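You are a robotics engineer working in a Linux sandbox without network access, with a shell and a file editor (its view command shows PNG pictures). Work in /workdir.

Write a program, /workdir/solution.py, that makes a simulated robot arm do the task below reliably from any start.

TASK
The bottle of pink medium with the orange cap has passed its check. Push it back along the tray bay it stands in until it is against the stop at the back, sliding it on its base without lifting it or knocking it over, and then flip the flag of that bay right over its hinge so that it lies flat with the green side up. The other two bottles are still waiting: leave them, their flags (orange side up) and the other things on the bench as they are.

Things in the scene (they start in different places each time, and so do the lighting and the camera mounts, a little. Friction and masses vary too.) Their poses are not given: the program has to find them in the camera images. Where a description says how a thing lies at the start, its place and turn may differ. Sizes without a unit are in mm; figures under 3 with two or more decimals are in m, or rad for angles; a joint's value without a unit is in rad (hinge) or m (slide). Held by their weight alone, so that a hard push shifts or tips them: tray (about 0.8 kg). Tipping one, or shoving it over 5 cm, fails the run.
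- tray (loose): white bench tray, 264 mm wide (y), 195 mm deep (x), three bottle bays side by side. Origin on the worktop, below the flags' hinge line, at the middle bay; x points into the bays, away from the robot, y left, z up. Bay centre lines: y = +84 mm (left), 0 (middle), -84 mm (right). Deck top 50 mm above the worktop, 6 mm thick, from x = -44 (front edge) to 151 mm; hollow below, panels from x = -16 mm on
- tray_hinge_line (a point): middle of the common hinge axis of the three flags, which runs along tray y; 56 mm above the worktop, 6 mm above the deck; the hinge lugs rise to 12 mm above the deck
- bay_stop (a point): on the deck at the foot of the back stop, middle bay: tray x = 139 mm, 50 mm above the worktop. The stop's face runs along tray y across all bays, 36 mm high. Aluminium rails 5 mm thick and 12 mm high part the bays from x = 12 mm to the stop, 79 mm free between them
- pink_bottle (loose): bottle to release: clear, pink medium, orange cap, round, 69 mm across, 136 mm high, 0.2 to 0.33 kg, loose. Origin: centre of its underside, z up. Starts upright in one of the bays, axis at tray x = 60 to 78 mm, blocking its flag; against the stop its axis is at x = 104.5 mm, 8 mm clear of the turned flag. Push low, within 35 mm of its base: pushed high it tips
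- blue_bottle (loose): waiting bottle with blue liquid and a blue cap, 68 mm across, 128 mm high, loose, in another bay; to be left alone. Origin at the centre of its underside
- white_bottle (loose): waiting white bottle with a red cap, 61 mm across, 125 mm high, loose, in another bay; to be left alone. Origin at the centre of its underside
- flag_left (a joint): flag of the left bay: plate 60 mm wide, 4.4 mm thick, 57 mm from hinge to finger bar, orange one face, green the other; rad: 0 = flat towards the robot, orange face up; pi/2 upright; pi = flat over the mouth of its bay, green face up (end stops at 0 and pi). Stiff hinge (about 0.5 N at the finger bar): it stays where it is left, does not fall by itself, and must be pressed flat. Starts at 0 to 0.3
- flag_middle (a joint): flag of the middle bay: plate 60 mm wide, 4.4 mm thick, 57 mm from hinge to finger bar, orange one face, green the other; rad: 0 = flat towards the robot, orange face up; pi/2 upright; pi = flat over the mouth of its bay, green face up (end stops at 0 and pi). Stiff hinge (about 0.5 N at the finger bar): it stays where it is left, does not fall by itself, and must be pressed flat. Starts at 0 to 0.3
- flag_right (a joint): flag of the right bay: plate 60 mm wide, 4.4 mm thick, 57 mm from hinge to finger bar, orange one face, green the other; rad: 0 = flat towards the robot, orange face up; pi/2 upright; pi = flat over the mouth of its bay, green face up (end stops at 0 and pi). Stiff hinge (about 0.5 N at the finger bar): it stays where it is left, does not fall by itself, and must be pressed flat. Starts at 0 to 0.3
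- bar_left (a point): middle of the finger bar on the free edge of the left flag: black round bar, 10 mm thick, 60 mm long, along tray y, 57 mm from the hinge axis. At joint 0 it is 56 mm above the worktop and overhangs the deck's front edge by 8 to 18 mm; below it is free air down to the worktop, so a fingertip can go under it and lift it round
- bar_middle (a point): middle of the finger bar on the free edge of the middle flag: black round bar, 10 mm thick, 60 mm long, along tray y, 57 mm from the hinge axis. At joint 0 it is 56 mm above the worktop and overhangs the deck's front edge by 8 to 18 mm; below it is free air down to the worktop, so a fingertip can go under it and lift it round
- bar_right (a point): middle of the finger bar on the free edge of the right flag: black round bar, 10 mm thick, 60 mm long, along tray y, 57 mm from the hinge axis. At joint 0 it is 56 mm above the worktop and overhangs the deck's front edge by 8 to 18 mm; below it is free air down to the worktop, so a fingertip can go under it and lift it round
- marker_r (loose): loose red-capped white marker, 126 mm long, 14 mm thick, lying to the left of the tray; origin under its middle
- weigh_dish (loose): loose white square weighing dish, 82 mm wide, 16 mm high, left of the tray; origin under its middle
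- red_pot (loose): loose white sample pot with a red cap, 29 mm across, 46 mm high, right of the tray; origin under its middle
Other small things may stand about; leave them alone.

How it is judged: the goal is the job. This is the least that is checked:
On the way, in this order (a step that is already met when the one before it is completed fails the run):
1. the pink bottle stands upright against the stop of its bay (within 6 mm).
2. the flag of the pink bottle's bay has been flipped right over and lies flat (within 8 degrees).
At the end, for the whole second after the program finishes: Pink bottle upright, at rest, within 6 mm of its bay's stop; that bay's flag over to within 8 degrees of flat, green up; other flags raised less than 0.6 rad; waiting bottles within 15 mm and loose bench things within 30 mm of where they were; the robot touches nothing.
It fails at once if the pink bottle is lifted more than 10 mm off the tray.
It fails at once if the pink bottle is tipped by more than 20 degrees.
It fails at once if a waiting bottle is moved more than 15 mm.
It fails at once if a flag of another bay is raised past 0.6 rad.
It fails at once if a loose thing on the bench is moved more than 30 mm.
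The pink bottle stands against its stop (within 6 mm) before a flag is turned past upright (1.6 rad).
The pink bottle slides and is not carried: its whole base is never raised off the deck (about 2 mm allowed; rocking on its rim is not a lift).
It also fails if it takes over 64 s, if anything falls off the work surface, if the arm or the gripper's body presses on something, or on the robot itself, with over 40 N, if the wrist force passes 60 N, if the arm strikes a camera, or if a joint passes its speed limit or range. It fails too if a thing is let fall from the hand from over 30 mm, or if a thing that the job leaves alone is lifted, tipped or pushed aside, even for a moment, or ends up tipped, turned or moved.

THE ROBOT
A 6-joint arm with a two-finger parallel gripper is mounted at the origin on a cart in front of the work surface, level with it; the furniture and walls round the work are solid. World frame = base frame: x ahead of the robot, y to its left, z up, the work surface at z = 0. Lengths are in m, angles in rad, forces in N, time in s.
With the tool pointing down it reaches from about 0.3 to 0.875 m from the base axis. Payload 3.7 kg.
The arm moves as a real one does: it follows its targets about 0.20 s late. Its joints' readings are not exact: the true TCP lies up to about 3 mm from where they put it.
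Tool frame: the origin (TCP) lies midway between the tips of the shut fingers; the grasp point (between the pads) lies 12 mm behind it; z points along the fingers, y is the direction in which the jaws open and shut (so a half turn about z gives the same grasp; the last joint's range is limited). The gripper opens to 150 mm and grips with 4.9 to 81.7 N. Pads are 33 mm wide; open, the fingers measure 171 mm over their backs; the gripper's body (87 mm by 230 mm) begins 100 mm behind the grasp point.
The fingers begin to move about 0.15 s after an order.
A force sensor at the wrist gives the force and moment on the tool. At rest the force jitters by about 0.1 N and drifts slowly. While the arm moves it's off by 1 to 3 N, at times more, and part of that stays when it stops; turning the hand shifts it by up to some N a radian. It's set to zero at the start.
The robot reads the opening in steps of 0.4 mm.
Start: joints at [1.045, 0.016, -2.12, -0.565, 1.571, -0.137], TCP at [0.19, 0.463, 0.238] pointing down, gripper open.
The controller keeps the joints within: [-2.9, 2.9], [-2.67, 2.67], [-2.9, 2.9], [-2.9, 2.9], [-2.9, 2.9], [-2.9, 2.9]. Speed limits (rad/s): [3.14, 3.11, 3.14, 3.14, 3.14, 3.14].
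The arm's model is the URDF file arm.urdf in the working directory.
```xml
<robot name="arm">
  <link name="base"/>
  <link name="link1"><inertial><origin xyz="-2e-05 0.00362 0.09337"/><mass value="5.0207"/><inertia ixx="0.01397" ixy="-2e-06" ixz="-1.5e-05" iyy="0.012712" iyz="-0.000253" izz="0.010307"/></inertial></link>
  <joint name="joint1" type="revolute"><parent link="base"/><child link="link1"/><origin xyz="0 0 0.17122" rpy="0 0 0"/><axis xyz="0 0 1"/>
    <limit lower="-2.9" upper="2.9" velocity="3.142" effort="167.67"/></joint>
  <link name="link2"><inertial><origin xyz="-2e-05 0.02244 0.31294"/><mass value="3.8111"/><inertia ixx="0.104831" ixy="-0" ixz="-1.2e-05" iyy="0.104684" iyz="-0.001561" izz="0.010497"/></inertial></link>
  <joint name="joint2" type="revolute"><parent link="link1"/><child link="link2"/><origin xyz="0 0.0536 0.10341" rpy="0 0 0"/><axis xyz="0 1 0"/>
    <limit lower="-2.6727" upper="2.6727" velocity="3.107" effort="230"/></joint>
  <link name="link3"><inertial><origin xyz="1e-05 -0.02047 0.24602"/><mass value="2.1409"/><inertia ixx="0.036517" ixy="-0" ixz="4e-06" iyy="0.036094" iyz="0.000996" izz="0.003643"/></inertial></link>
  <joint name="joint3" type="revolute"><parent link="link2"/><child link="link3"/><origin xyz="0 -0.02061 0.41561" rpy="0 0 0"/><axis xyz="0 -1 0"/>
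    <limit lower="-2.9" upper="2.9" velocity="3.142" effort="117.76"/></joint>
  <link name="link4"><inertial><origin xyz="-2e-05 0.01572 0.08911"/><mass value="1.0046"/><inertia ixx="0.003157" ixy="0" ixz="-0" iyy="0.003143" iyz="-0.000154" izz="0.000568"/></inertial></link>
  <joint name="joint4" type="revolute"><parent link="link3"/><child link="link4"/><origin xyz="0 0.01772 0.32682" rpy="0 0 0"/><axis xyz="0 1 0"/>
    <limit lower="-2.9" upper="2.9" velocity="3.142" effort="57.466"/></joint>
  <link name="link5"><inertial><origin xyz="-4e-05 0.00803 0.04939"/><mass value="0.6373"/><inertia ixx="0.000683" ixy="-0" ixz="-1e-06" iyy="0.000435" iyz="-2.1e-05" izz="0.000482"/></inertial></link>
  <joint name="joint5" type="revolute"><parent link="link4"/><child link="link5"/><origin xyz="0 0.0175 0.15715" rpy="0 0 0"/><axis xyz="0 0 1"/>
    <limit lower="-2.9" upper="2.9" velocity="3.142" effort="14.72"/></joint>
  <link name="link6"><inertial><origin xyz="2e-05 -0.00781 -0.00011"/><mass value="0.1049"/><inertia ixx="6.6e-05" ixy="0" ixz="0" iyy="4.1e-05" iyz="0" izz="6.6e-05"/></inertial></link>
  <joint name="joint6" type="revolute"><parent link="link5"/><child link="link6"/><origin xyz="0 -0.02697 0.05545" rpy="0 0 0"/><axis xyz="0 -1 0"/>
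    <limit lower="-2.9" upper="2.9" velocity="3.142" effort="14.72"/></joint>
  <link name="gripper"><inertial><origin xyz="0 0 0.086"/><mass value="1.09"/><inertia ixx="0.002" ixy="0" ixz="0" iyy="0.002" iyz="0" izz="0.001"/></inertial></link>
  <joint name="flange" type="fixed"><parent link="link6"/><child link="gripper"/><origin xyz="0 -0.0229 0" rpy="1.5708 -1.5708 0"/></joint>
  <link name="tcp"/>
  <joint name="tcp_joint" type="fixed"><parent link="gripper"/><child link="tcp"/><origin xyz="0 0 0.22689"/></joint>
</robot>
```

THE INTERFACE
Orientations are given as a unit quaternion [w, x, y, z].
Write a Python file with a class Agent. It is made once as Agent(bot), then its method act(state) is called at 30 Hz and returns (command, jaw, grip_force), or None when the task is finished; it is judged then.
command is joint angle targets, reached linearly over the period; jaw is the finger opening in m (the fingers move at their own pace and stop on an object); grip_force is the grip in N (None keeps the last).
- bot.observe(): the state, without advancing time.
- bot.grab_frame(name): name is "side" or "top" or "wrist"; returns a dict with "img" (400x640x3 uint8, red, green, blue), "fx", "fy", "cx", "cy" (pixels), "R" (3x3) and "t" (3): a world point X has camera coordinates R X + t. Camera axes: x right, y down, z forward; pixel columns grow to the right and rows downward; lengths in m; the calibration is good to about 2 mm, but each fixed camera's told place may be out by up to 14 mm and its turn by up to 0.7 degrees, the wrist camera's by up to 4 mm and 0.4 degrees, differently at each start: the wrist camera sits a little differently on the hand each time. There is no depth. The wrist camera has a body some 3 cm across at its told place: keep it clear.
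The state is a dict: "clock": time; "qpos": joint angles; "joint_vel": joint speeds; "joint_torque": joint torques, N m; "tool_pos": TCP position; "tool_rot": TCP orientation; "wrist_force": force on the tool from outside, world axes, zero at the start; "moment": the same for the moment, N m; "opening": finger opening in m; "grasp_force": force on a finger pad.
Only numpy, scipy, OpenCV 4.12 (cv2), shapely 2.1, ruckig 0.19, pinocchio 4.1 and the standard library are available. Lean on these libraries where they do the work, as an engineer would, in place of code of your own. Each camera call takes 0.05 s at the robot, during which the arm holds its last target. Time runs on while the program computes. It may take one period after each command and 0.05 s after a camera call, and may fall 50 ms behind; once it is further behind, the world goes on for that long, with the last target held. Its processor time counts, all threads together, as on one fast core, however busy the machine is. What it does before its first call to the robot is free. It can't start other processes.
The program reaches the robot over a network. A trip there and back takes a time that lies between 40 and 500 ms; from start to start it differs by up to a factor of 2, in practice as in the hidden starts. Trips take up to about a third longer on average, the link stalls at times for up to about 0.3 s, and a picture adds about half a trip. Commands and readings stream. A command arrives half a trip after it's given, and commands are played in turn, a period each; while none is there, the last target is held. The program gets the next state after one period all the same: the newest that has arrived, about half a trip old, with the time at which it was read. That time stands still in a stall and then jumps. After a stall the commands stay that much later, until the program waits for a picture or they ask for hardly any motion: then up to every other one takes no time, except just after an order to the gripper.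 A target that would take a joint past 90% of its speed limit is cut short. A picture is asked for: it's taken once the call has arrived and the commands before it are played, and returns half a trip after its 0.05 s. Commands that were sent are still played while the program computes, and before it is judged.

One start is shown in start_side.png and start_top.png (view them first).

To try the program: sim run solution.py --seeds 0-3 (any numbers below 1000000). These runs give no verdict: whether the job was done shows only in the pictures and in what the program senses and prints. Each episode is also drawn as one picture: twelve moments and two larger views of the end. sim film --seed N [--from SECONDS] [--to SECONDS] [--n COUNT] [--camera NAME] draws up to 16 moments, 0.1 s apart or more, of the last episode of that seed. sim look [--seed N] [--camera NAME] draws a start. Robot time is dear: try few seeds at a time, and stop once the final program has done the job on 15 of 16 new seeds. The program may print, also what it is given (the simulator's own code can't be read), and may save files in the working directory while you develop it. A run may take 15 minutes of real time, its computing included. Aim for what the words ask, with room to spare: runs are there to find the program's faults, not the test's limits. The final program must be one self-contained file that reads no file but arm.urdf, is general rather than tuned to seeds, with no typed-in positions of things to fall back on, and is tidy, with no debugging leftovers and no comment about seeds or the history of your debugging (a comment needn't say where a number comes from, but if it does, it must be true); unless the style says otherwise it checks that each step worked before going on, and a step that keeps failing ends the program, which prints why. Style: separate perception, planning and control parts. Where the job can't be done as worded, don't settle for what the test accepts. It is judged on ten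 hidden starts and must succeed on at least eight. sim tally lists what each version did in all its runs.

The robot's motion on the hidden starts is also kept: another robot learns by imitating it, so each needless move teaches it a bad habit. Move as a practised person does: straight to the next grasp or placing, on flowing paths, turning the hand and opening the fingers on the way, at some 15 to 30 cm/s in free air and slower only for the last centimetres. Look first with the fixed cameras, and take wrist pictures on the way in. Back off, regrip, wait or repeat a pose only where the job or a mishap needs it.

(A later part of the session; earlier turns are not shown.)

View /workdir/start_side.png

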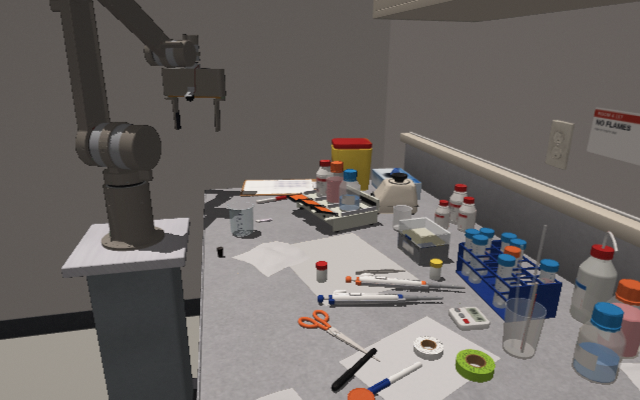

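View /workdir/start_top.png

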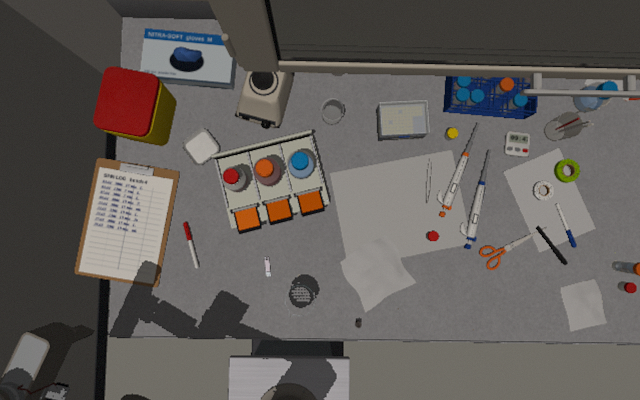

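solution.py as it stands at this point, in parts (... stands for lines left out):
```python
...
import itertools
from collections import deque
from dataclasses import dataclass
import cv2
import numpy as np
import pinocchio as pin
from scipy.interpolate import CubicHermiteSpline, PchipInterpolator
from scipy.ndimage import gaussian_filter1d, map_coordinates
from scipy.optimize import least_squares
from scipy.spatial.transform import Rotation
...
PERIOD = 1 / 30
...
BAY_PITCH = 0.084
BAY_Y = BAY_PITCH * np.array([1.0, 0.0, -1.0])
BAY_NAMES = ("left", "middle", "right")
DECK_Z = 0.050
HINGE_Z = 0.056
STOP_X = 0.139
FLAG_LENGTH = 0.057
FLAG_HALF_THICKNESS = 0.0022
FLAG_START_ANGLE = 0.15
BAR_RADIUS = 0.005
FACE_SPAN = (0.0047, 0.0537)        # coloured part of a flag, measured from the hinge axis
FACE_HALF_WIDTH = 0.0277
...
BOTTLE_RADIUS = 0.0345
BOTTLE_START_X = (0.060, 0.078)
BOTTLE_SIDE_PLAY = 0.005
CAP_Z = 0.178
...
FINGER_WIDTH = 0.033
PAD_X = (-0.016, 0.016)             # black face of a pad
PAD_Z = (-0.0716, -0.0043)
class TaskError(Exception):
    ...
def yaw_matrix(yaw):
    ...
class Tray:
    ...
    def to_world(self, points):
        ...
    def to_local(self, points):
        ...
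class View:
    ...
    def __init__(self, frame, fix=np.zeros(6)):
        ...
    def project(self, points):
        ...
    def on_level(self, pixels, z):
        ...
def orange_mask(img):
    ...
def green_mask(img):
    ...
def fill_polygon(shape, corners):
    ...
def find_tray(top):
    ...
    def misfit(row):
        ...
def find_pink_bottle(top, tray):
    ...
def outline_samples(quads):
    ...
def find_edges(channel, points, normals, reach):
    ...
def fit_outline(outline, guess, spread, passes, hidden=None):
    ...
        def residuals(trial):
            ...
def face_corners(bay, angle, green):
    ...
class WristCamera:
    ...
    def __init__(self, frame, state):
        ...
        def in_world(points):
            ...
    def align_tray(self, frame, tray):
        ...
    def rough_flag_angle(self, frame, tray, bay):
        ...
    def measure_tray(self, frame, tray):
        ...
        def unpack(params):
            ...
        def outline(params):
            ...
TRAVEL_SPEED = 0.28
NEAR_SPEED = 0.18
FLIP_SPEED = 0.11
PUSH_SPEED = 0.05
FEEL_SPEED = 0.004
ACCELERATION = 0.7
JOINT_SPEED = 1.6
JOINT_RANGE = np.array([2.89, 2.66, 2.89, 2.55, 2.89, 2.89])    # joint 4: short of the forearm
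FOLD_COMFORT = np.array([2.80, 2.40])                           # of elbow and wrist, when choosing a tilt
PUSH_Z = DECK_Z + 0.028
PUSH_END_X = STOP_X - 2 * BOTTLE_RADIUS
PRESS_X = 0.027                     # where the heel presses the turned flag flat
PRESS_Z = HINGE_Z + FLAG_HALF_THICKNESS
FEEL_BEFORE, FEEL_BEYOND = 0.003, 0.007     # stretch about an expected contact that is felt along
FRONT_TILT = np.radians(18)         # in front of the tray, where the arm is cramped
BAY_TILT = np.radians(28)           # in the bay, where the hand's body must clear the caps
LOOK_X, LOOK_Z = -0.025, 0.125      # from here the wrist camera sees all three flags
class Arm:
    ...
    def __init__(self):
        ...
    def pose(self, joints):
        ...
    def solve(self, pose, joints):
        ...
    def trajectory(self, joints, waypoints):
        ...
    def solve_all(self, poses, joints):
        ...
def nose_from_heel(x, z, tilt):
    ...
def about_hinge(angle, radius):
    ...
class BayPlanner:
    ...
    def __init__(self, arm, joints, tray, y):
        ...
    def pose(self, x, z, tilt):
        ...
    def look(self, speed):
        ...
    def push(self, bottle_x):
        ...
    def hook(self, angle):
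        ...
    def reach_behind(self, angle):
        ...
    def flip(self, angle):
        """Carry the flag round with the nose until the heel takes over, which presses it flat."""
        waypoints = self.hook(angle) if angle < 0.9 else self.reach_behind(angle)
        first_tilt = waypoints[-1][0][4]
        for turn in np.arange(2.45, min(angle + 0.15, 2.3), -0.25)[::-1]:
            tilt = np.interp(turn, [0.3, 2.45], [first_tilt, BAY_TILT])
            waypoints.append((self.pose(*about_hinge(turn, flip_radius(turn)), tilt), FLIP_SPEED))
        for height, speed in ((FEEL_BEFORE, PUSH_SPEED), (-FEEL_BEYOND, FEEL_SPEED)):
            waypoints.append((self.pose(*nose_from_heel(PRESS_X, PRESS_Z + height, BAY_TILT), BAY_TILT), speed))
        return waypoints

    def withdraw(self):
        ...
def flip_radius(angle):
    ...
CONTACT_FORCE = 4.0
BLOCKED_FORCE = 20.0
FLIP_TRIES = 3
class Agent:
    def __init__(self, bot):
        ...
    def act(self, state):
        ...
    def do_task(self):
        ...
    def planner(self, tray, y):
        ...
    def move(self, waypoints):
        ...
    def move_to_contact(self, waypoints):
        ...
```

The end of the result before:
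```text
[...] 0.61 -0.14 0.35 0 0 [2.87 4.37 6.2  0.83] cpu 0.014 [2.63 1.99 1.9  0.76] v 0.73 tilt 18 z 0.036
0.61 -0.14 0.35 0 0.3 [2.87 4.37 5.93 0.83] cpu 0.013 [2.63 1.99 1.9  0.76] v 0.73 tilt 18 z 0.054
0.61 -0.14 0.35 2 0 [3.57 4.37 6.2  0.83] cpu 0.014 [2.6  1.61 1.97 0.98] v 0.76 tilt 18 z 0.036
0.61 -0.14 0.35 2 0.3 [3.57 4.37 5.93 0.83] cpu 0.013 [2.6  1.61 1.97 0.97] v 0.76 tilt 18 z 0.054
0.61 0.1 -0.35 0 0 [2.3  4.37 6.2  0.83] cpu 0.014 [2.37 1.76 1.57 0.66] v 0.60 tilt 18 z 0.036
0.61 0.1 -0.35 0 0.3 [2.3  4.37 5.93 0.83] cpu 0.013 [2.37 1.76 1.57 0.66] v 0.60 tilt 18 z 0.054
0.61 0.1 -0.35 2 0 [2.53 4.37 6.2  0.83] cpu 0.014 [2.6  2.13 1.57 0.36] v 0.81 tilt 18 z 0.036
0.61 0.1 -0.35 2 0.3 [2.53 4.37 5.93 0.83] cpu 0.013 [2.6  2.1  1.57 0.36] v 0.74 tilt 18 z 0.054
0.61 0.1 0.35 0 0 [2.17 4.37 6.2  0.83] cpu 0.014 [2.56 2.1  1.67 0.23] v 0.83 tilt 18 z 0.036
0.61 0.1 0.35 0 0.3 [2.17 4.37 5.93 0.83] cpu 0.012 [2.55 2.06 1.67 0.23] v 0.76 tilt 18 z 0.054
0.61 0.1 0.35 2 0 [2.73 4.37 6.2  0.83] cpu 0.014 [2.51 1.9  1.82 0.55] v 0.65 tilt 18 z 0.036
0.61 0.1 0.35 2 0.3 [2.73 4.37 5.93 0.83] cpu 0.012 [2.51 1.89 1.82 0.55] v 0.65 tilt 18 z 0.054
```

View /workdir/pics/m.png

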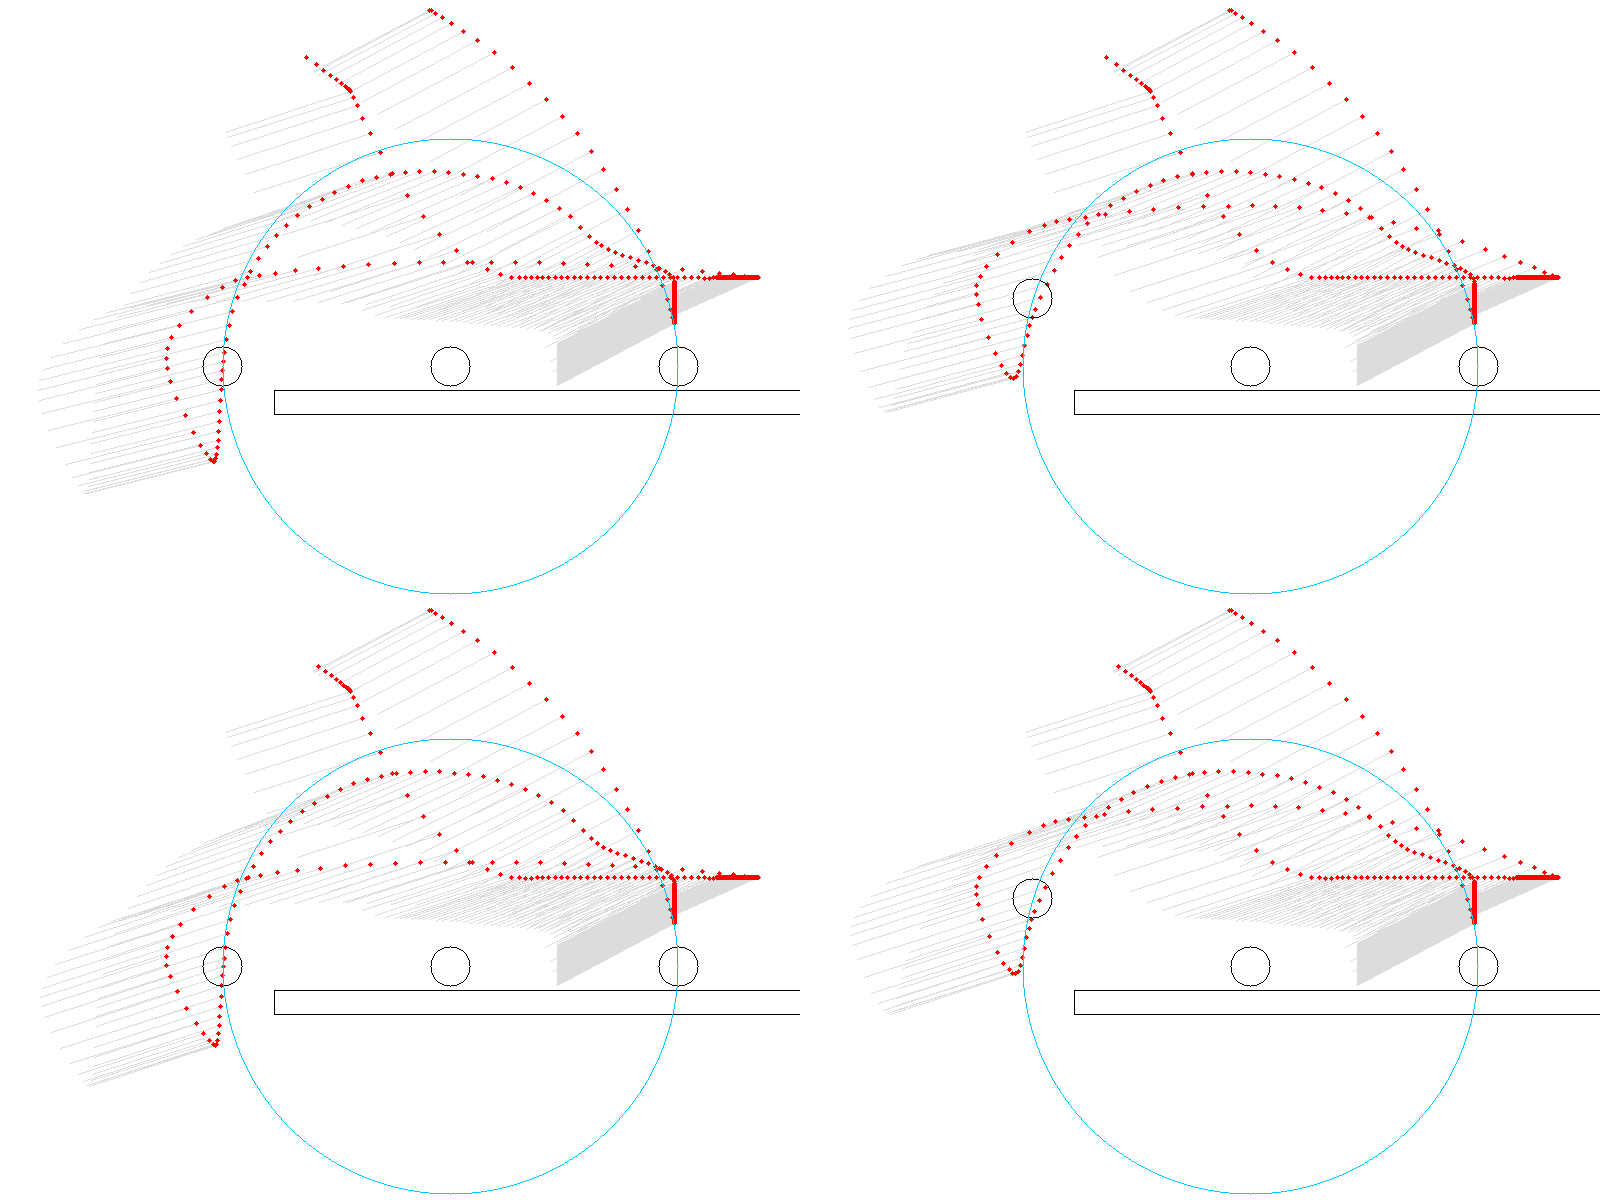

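```bash
cd /workdir; sed -i 's/np.arange(2.45,/np.arange(2.62,/' solution.py; cat solution.py dev/tail.py > dev/run.py
cat > dev/log.py <<'E'
import sys,pickle;sys.path.insert(0,'.')
from solution import *
np.set_printoptions(precision=1,suppress=True,linewidth=200)
arm=Arm();r=pickle.load(open(sys.argv[1],'rb'));F=[f for n,f in r['frames']];w=WristCamera(F[1],r['log'][0][0]);T=w.measure_tray(F[2],w.align_tray(F[2],find_tray(View(F[0]))))
for st,q in r['log'][70::2]:
    p=arm.pose(st['qpos']);print('%.2f'%st['clock'],1e3*T.to_local(arm.pose(q)[:3]),1e3*T.to_local(p[:3]),'%.0f'%np.degrees(p[4]),st['wrist_force']@yaw_matrix(T.yaw))
E
sim run dev/run.py --seeds 1; python dev/log.py dev/r_*.pkl
```

```text
seed 1: ran (13.41 s)
  peaks (forces smoothed over 0.04 s; joint_speed as a share of its limit): {'wrist_N': 10.96, 'joint_speed': 0.28}
  printed:
    finger pads not made out: using the wrist camera's calibration as told
    Tray(origin=array([ 0.54363752, -0.0179902 , -0.00100207]), yaw=np.float64(0.27836294368859177), flags=array([0.0259797 , 0.07953751, 0.23305079])) 0 0.06476050134667367 0.0810456981411472
    True
    True
    [3.14159265 0.07953751 0.23305079] Tray(origin=array([ 0.54337836, -0.01835733, -0.00065311]), yaw=np.float64(0.27801433009697885), flags=array([3.22192384, 0.08684843, 0.23993031]))
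    log 43903
seed 1 drawn, picture: /workdir/pics/film_6_1.png
1 run
finger pads not made out: using the wrist camera's calibration as told
2.77 [-25.1  96.2 122.2] [-29.3 100.6 126.8] 18 [-1.2  0.  -0.2]
2.83 [-21.4  94.8 115.7] [-28.3  99.  126.7] 18 [-0.8  0.3 -0.4]
2.90 [-15.6  92.8 106.5] [-27.6  98.2 126.8] 18 [-1.4  0.5 -0.2]
2.97 [-7.7 90.2 96.2] [-26.5  97.6 126.2] 18 [-1.7  0.5  0.4]
3.03 [ 0.9 87.5 87.5] [-24.5  96.7 123.9] 18 [-1.   0.3  0.7]
3.10 [ 9.8 84.9 81.5] [-21.2  95.4 118.9] 18 [-1.8  0.4  0.4]
3.17 [17.  82.8 78.8] [-16.3  93.7 111.4] 18 [-1.6  0.4  0.5]
3.23 [22.  81.4 78. ] [-10.2  91.4 102.2] 18 [-0.7  0.5 -1.1]
3.30 [24.9 80.6 78. ] [-3.1 88.9 93.2] 18 [-1.4  0.4 -0.9]
3.37 [27.8 80.1 78. ] [ 4.4 86.3 86.2] 18 [-1.7  0.3 -1.9]
3.43 [30.8 79.8 78. ] [11.8 84.  82.3] 18 [-0.4 -0.1 -0.2]
3.50 [34.  79.6 78. ] [17.5 82.4 80.2] 18 [-0.7  0.4 -1.1]
3.57 [37.3 79.5 78. ] [22.1 81.2 79.7] 18 [-1.2  0.2 -1.2]
3.63 [40.7 79.6 78. ] [25.8 80.3 79.8] 18 [-0.5 -0.1 -0.4]
3.70 [44.1 79.8 78. ] [28.9 80.  79.1] 19 [-1.2 -0.  -1. ]
3.77 [47.6 80.  78. ] [32.2 79.8 79. ] 19 [-0.9  0.7 -0.7]
3.83 [51.1 80.2 78. ] [35.4 79.6 78.7] 19 [-2.5  0.4  0.2]
3.90 [54.7 80.5 78. ] [38.8 79.6 78.4] 20 [-2.8  0.4  0.9]
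3.97 [58.2 80.7 78. ] [42.2 79.8 78.2] 21 [-2.5  0.3  0.1]
4.03 [61.7 80.9 78. ] [45.6 79.9 77.9] 21 [-2.5  0.5  0.7]
4.10 [64.7 81.  78. ] [49.  80.1 77.7] 22 [-2.2  0.3 -0.2]
4.17 [66.5 81.  78. ] [52.5 80.4 77.4] 22 [-2.6  0.2  0.4]
4.23 [67.1 81.  78. ] [56.  80.6 77.4] 23 [-2.3 -0.5  0.3]
4.30 [67.3 81.  78. ] [59.4 80.8 77.3] 23 [-2.1  0.2  0.5]
4.36 [67.6 81.  78. ] [62.  80.9 77.4] 24 [-1.8  0.1  0.5]
4.43 [67.9 81.  78. ] [64.6 81.  77.7] 24 [-1.9 -0.1 -0.3]
4.50 [68.1 81.  78. ] [66.  81.  78.1] 24 [-1.6  0.1 -0.4]
4.56 [68.4 81.  78. ] [66.8 81.  78.4] 24 [-2.   0.2 -1. ]
4.63 [68.7 81.  78. ] [67.4 81.  78.7] 24 [-1.6  0.2 -0.9]
4.69 [68.9 81.  78. ] [67.7 81.  78.6] 24 [-2.1 -0.1 -0.7]
4.77 [69.2 81.  78. ] [68.1 81.  78.5] 24 [-2.   0.4 -0.4]
4.83 [69.5 81.  78. ] [68.3 81.  78.4] 24 [-1.9  0.3 -0.2]
4.90 [69.7 81.  78. ] [68.6 81.1 78.4] 24 [-2.3  0.1  0.4]
4.97 [70. 81. 78.] [68.9 81.1 78.3] 24 [-2.4 -0.1  0.2]
5.03 [70.3 81.  78. ] [69.2 81.1 78.2] 24 [-2.3 -0.   0.5]
5.10 [70.5 81.  78. ] [69.4 81.1 78.2] 24 [-2.2  0.3  0.3]
5.17 [70.8 81.  78. ] [69.7 81.1 78.1] 24 [-2.4  0.2  0.7]
5.23 [71.1 81.  78. ] [69.9 81.1 78.1] 24 [-2.2  0.5  1. ]
5.30 [71.3 81.  78. ] [70.2 81.1 78. ] 24 [-2.3  0.1  0.9]
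5.37 [71.6 81.  78. ] [70.4 81.1 77.9] 24 [-2.2  0.3  1.1]
5.43 [71.9 81.  78. ] [70.6 81.1 77.9] 24 [-2.2  0.   0.9]
5.50 [72.1 81.  78. ] [70.9 81.1 77.8] 24 [-2.4 -0.   0.9]
5.56 [72.4 81.  78. ] [71.1 81.1 77.8] 24 [-2.1  0.   1.1]
5.63 [72.7 81.  78. ] [71.4 81.1 77.8] 24 [-2.1  0.3  1. ]
5.70 [72.9 81.  78. ] [71.6 81.1 77.7] 24 [-2.4  0.1  0.9]
5.77 [73.2 81.  78. ] [71.9 81.1 77.7] 24 [-2.7  0.4  1. ]
5.83 [73.5 81.  78. ] [72.2 81.1 77.6] 24 [-2.5  0.1  1.1]
5.90 [73.7 81.  78. ] [72.4 81.1 77.6] 24 [-2.5  0.3  1. ]
5.97 [74. 81. 78.] [72.6 81.1 77.5] 24 [-3.5  0.5  1.5]
6.03 [74.3 81.  78. ] [72.8 81.1 77.5] 24 [-4.6  0.1  2.4]
6.10 [74.5 81.  78. ] [73.  81.1 77.5] 24 [-5.7  0.5  2.9]
6.17 [74.3 81.1 78.1] [73.2 81.  77.5] 24 [-7.   0.3  2.9]
6.23 [71.2 81.3 78.4] [73.3 81.  77.5] 24 [-8.2  0.7  3.3]
6.30 [65.1 81.6 79.1] [73.4 81.  77.4] 24 [-9.7  0.6  4.1]
6.37 [55.8 82.1 80. ] [73.5 81.  77.4] 24 [-10.2   0.5   4.4]
6.43 [44.2 82.6 80.9] [73.3 81.  77.6] 24 [-5.8  0.7  2. ]
6.50 [32.3 83.1 81.4] [71.9 81.5 78. ] 24 [-0.4 -0.2 -0.6]
6.57 [20.4 83.5 81.8] [67.5 82.1 78.6] 23 [-0.2  0.7 -0.4]
6.62 [ 8.4 83.8 82. ] [61.  82.5 79.2] 23 [ 0.1  0.2 -0.6]
6.70 [-3.5 84.1 82. ] [50.2 83.  80.2] 22 [-2.2 -1.   0.2]
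6.77 [-15.9  84.1  81.6] [39.6 83.3 81.2] 21 [-0.9 -0.2  0.2]
6.83 [-28.4  84.1  80.8] [29.9 83.6 81.9] 20 [-1.   0.6 -1. ]
6.90 [-40.1  84.   79.6] [16.9 83.9 82.4] 19 [-0.8  0.  -0.7]
6.97 [-48.6  84.   78.4] [ 5.1 84.2 82.4] 18 [-1.5  0.9  0.6]
7.03 [-54.5  84.   76.9] [-7.1 84.3 82.2] 18 [-0.5  0.2 -0.3]
7.10 [-62.2  84.   72.2] [-19.3  84.4  81.5] 17 [-1.3  0.8  0. ]
7.16 [-68.5  84.   65.8] [-29.4  84.5  80.8] 16 [-1.3  1.6 -0.4]
7.23 [-70.9  84.   60.7] [-40.2  84.4  80.1] 16 [-1.2 -0.3 -0.8]
7.30 [-70.4  84.   55.6] [-47.7  84.1  79.4] 16 [-1.2 -0.5 -0.1]
7.37 [-67.5  84.   47.7] [-55.   83.7  76.4] 15 [-1.8 -0.1  1.2]
7.43 [-63.3  84.   39.4] [-61.9  83.9  70.8] 15 [-1.3  0.2  0.3]
7.50 [-60.4  84.   34.7] [-66.6  84.1  64.7] 15 [-1.7  0.   0.6]
7.57 [-59.   84.   33.2] [-68.2  84.2  58.9] 15 [-2.1  0.   0. ]
7.62 [-58.5  84.   34.3] [-67.8  84.1  53.1] 15 [-1.9  0.3 -0.1]
7.70 [-58.1  84.   37.4] [-65.8  84.   45.2] 15 [-1.2 -0.3 -0.1]
7.77 [-57.7  84.   41.9] [-63.6  84.   39.4] 15 [-0.9 -0.4 -0. ]
7.83 [-57.4  84.   47. ] [-61.7  84.   36.2] 15 [-1.2  0.5 -0.4]
7.90 [-57.1  84.   52.2] [-60.1  84.   36. ] 15 [-0.9  0.1 -0.3]
7.97 [-56.6  84.   56.8] [-59.4  84.1  37.1] 15 [-0.5 -0.  -0.6]
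8.03 [-55.7  84.   62. ] [-58.8  84.1  40.1] 15 [-1.2  0.5 -0.6]
8.09 [-54.   84.   69.1] [-58.1  84.   44. ] 15 [-1.1  0.4 -0.3]
8.17 [-51.7  84.   75.9] [-57.4  83.9  49.6] 15 [-1.9  0.2 -0.9]
8.23 [-48.2  84.   82.4] [-57.   83.9  54.3] 15 [-1.6  0.8 -1.6]
8.30 [-43.7  84.   88.1] [-56.3  83.9  59.4] 15 [-1.8  0.7 -0.6]
8.37 [-38.5  84.   93.2] [-54.9  83.8  65.5] 15 [-2.   0.5 -0.6]
8.43 [-32.5  84.   97.4] [-52.5  83.6  72.6] 16 [-1.2  0.5 -1. ]
8.50 [-26.   84.  100.8] [-49.2  83.5  79.8] 16 [-1.1  0.2 -0.7]
8.57 [-19.1  84.  103. ] [-45.4  83.5  85.7] 17 [-1.7  0.2 -1. ]
8.63 [-11.9  84.  104.4] [-41.   83.5  90.5] 17 [-2.7  0.3  0.3]
8.70 [ -4.6  84.  104.4] [-35.7  83.6  94.6] 18 [-3.1 -0.1  0.4]
8.77 [  2.7  84.  103.9] [-29.9  83.8  97.7] 19 [-2.2 -0.1  0.2]
8.83 [  9.9  84.  102.8] [-23.1  83.8 101. ] 20 [-2.1 -0.3  0.7]
8.90 [ 16.9  84.  101. ] [-15.9  83.8 103.3] 21 [-2.5 -0.1 -0.1]
8.97 [23.6 84.  97.8] [ -8.8  83.8 104.1] 22 [-2.2 -0.2  0.1]
9.03 [29.6 84.  93.8] [ -1.7  83.8 103.8] 22 [-1.9 -0.4  0.2]
9.10 [34.6 84.  89.3] [  5.4  83.9 103. ] 23 [-2.1 -0.3  0.6]
9.17 [38.2 84.  83.7] [ 12.5  83.8 101.6] 24 [-1.7 -0.1  0.8]
9.23 [41.3 84.  80.1] [19.4 83.8 99.4] 25 [-1.1 -0.1  1. ]
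9.30 [44.5 84.  79.1] [25.6 83.8 95.9] 26 [-0.6  0.5  1. ]
9.37 [48.7 84.  78.5] [30.7 83.9 91.2] 27 [-1.3 -0.5  0.8]
9.43 [52.8 84.  78. ] [34.8 84.  86. ] 27 [-0.9  0.1  0.5]
9.50 [55.6 84.  77.3] [38.2 84.1 81.5] 27 [-1.7 -0.3 -0.8]
9.57 [56.1 84.  76.7] [41.6 84.2 79.1] 28 [-2.4  0.2 -0.1]
9.63 [56.1 84.  76.6] [45.9 84.2 79.1] 28 [-2.8  0.3  0.3]
9.70 [56.1 84.  76.5] [50.  84.2 78.9] 28 [-1.7  0.1  0.7]
9.77 [56.1 84.  76.3] [53.2 84.1 78.8] 28 [-1.7  0.2  0.7]
9.83 [56.1 84.  76.2] [55.1 84.  78.7] 28 [-1.8  0.1  0.4]
9.90 [56.1 84.  76.1] [55.8 84.  78.3] 28 [-2.2  0.1  0.2]
9.97 [56.1 84.  75.9] [55.9 84.  77.7] 28 [-2.2  0.1 -0.1]
10.03 [56.1 84.  75.7] [56.  84.  77.2] 28 [-1.6  0.1  0.2]
10.10 [56.1 84.  75.5] [56.1 84.  76.8] 28 [-1.4  0.2  0.1]
10.17 [56.1 84.  75.3] [56.1 84.  76.4] 28 [-1.   0.1  0.9]
10.23 [56.1 84.  75.1] [56.1 84.  76.1] 28 [-0.6 -0.1  0.7]
10.30 [56.1 84.  74.9] [56.1 84.  75.7] 28 [-0.3 -0.2  0.5]
10.37 [56.1 84.  74.7] [56.  84.  75.3] 28 [-0.5 -0.1  0.4]
10.43 [56.1 84.  74.4] [56.  84.  75.2] 28 [-0.4 -0.   0.9]
10.50 [56.1 84.  74.2] [56.1 84.  75. ] 28 [-0.4 -0.   0.6]
10.57 [56.1 84.  73.9] [56.1 84.  74.9] 28 [-0.4  0.1  0.4]
10.63 [56.1 84.  73.7] [56.1 84.  74.7] 28 [-0.3  0.1  0.4]
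10.70 [56.1 84.  73.4] [56.1 84.  74.5] 28 [-0.3  0.   0.7]
10.77 [56.1 84.  73.1] [56.1 84.  74.3] 28 [-0.2 -0.1  0.4]
10.83 [56.1 84.  72.8] [56.1 84.  74.1] 28 [-0.2  0.   0.4]
10.90 [56.1 84.  72.6] [56.1 84.  73.8] 28 [-0.   0.1  0.7]
10.97 [56.1 84.  72.3] [56.2 84.  73.6] 28 [-0.4  0.3  1.7]
11.03 [56.1 84.  72. ] [56.2 84.  73.5] 28 [-1.5  0.6  3.3]
11.09 [56.  84.  72.2] [56.3 84.  73.5] 28 [-2.6  0.6  4.8]
11.17 [54.8 84.  75.1] [56.3 84.  73.4] 28 [-3.8  0.8  7. ]
11.23 [52.4 84.  81. ] [56.4 84.  73.3] 28 [-5.4  1.3  8.9]
11.30 [48.2 84.  89.4] [56.4 84.  73.3] 28 [-6.1  1.6  9.5]
11.37 [42.3 84.  99.5] [56.3 84.  73.5] 28 [-3.3  1.   5. ]
11.43 [ 35.7  84.  109.1] [55.3 84.3 74.2] 28 [-1.  -0.1 -1.4]
11.50 [ 28.3  84.  117.9] [52.9 84.6 77.5] 28 [-0.7 -0.  -1.6]
11.57 [ 20.   84.  126.3] [49.5 84.7 84.3] 28 [-0.9 -0.  -1.4]
11.63 [ 11.1  84.  133.9] [45.  84.5 93.1] 28 [-1.5  0.1 -0.6]
11.70 [  3.4  84.  139.6] [ 39.5  84.4 102.4] 28 [-1.2  0.2 -1.3]
11.77 [ -1.9  84.  143.1] [ 33.   84.3 111.7] 28 [-0.5  0.1  0.1]
11.83 [ -4.7  84.  144.8] [ 25.5  84.2 120.4] 28 [-0.8 -0.   0.8]
11.90 [ -5.  84. 145.] [ 17.5  84.2 128.3] 28 [-1.1  0.7  1. ]
```

View /workdir/pics/film_6_1.png

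```bash
cd /workdir; python dev/cal.py; python -c "
import pickle,cv2,numpy as np
r=pickle.load(open('dev/r_43903.pkl','rb'));F=[f['img'] for n,f in r['frames']]
cv2.imwrite('pics/m.png',np.vstack([np.hstack(F[1:3]),cv2.resize(F[3],None,fx=2,fy=2)])[...,::-1])"
```

View /workdir/pics/m.png

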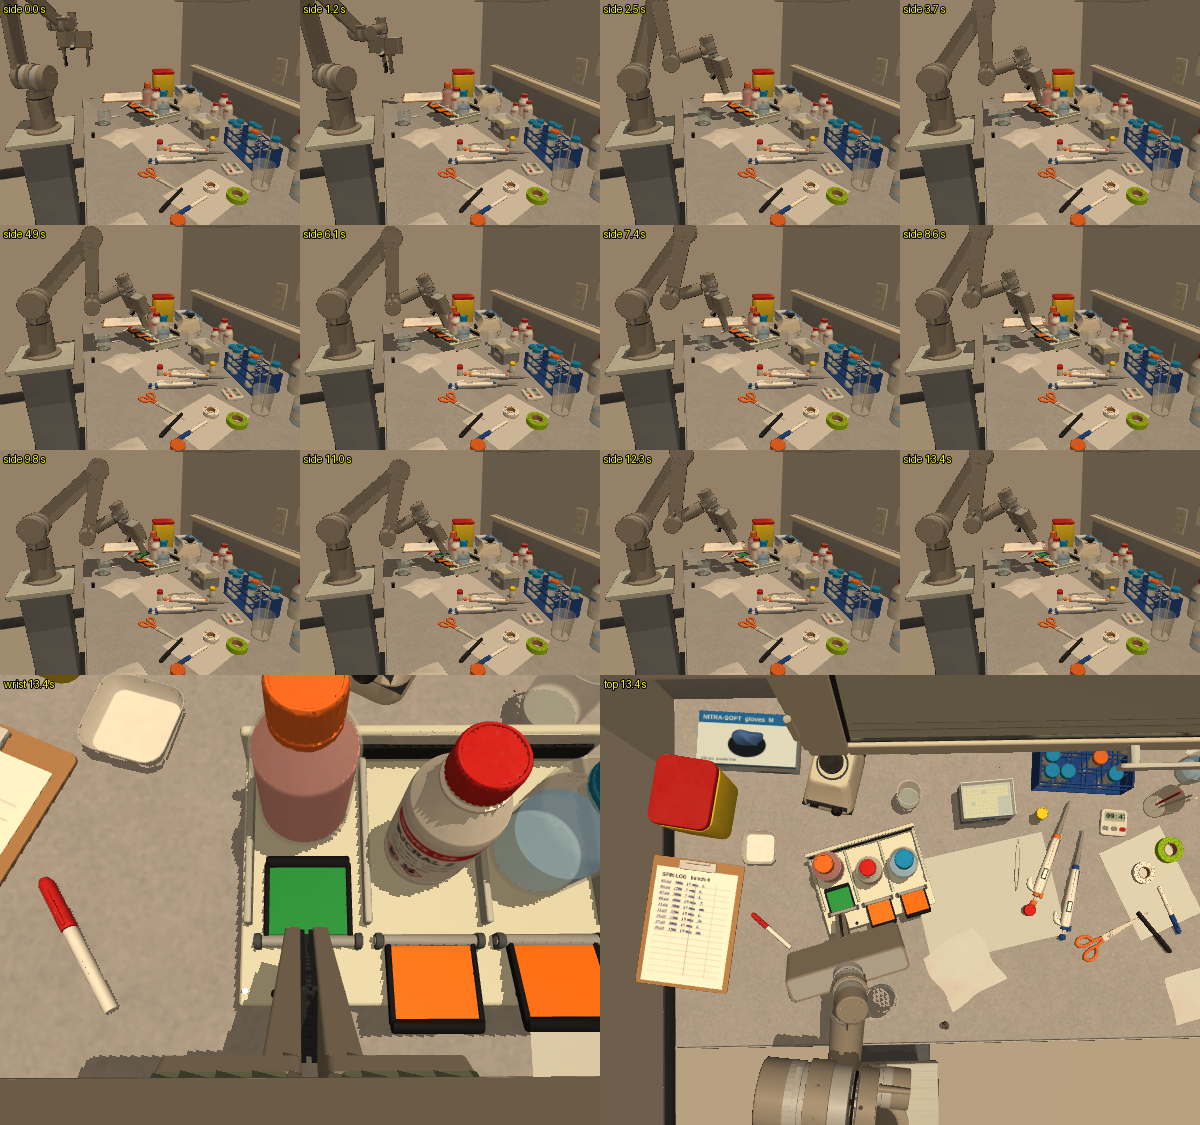

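```text
   sup 1.00 t 0.013 [ 0.    0.25 -0.25  0.    0.25  0.25  0.25  0.  ]
dev/probe.pkl fix [ 0.43 -2.54 -3.18  1.59  0.17 -0.36] 392.4059759746797
  eye [  81.66   -5.5  -207.2 ] [  81.73   -7.09 -206.8 ]
   [548.38 -74.13   0.  ] -0.3013182359433874 (np.int64(1), (np.float64(0.07001035276609004), np.float64(0.001397074122304661)))
   sup 0.54 t 0.012 [ 0.   -0.38  2.75 -0.25   nan  0.   -0.5   0.75]
finger pads not made out: using the wrist camera's calibration as told
dev/v_2739.pkl fix [0. 0. 0. 0. 0. 0.] 392.4059759746797
  eye [  81.66   -5.49 -207.21] [  81.66   -5.49 -207.21]
   [536.98  -3.38   0.  ] 0.2752480150610168 (np.int64(0), (np.float64(0.06476050134667367), np.float64(0.0810456981411472)))
   sup 1.00 t 0.018 [0.   0.   0.   0.   0.   0.   0.   0.   0.   0.25 0.   0.25]
   [542.17 -17.07  -0.6 ] 0.2799004414489954 [0.06 0.09 0.23]
   sup 1.00 t 0.015 [0.   0.   0.   0.   0.   0.   0.   0.   0.   0.25 0.   0.  ]
   [542.13 -17.03  -0.65] 0.2794438207951651 [0.06 0.08 0.23]
   sup 0.75 t 0.013 [-0.25  0.13 -0.25   nan  0.25  0.    0.25   nan]
dev/v_586.pkl fix [1.04 2.88 5.13 0.53 0.43 1.12] 392.4059759746797
  eye [  81.66   -5.49 -207.2 ] [  82.35   -6.02 -208.18]
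   [585.36 -56.7    0.  ] 0.05876942815121588 (np.int64(2), (np.float64(0.06766313977703751), np.float64(-0.08643539768350489)))
   sup 1.00 t 0.016 [ 0.    0.    0.   -0.25  0.   -0.25  0.   -0.25  0.   -0.25  0.   -0.25]
   [570.12 -59.61  -0.3 ] 0.06439214432622965 [0.14 0.28 0.26]
   sup 1.00 t 0.022 [ 0.    0.    0.   -0.12  0.   -0.25  0.    0.    0.   -0.25  0.   -0.25]
   [569.85 -59.12  -0.5 ] 0.06538555224180827 [0.14 0.27 0.26]
/workdir/dev/cal.py:9: RuntimeWarning: All-NaN slice encountered
  print('   sup %.2f t %.3f'%(s,t),np.nanmedian(r.reshape(-1,14),1));return p,s
```

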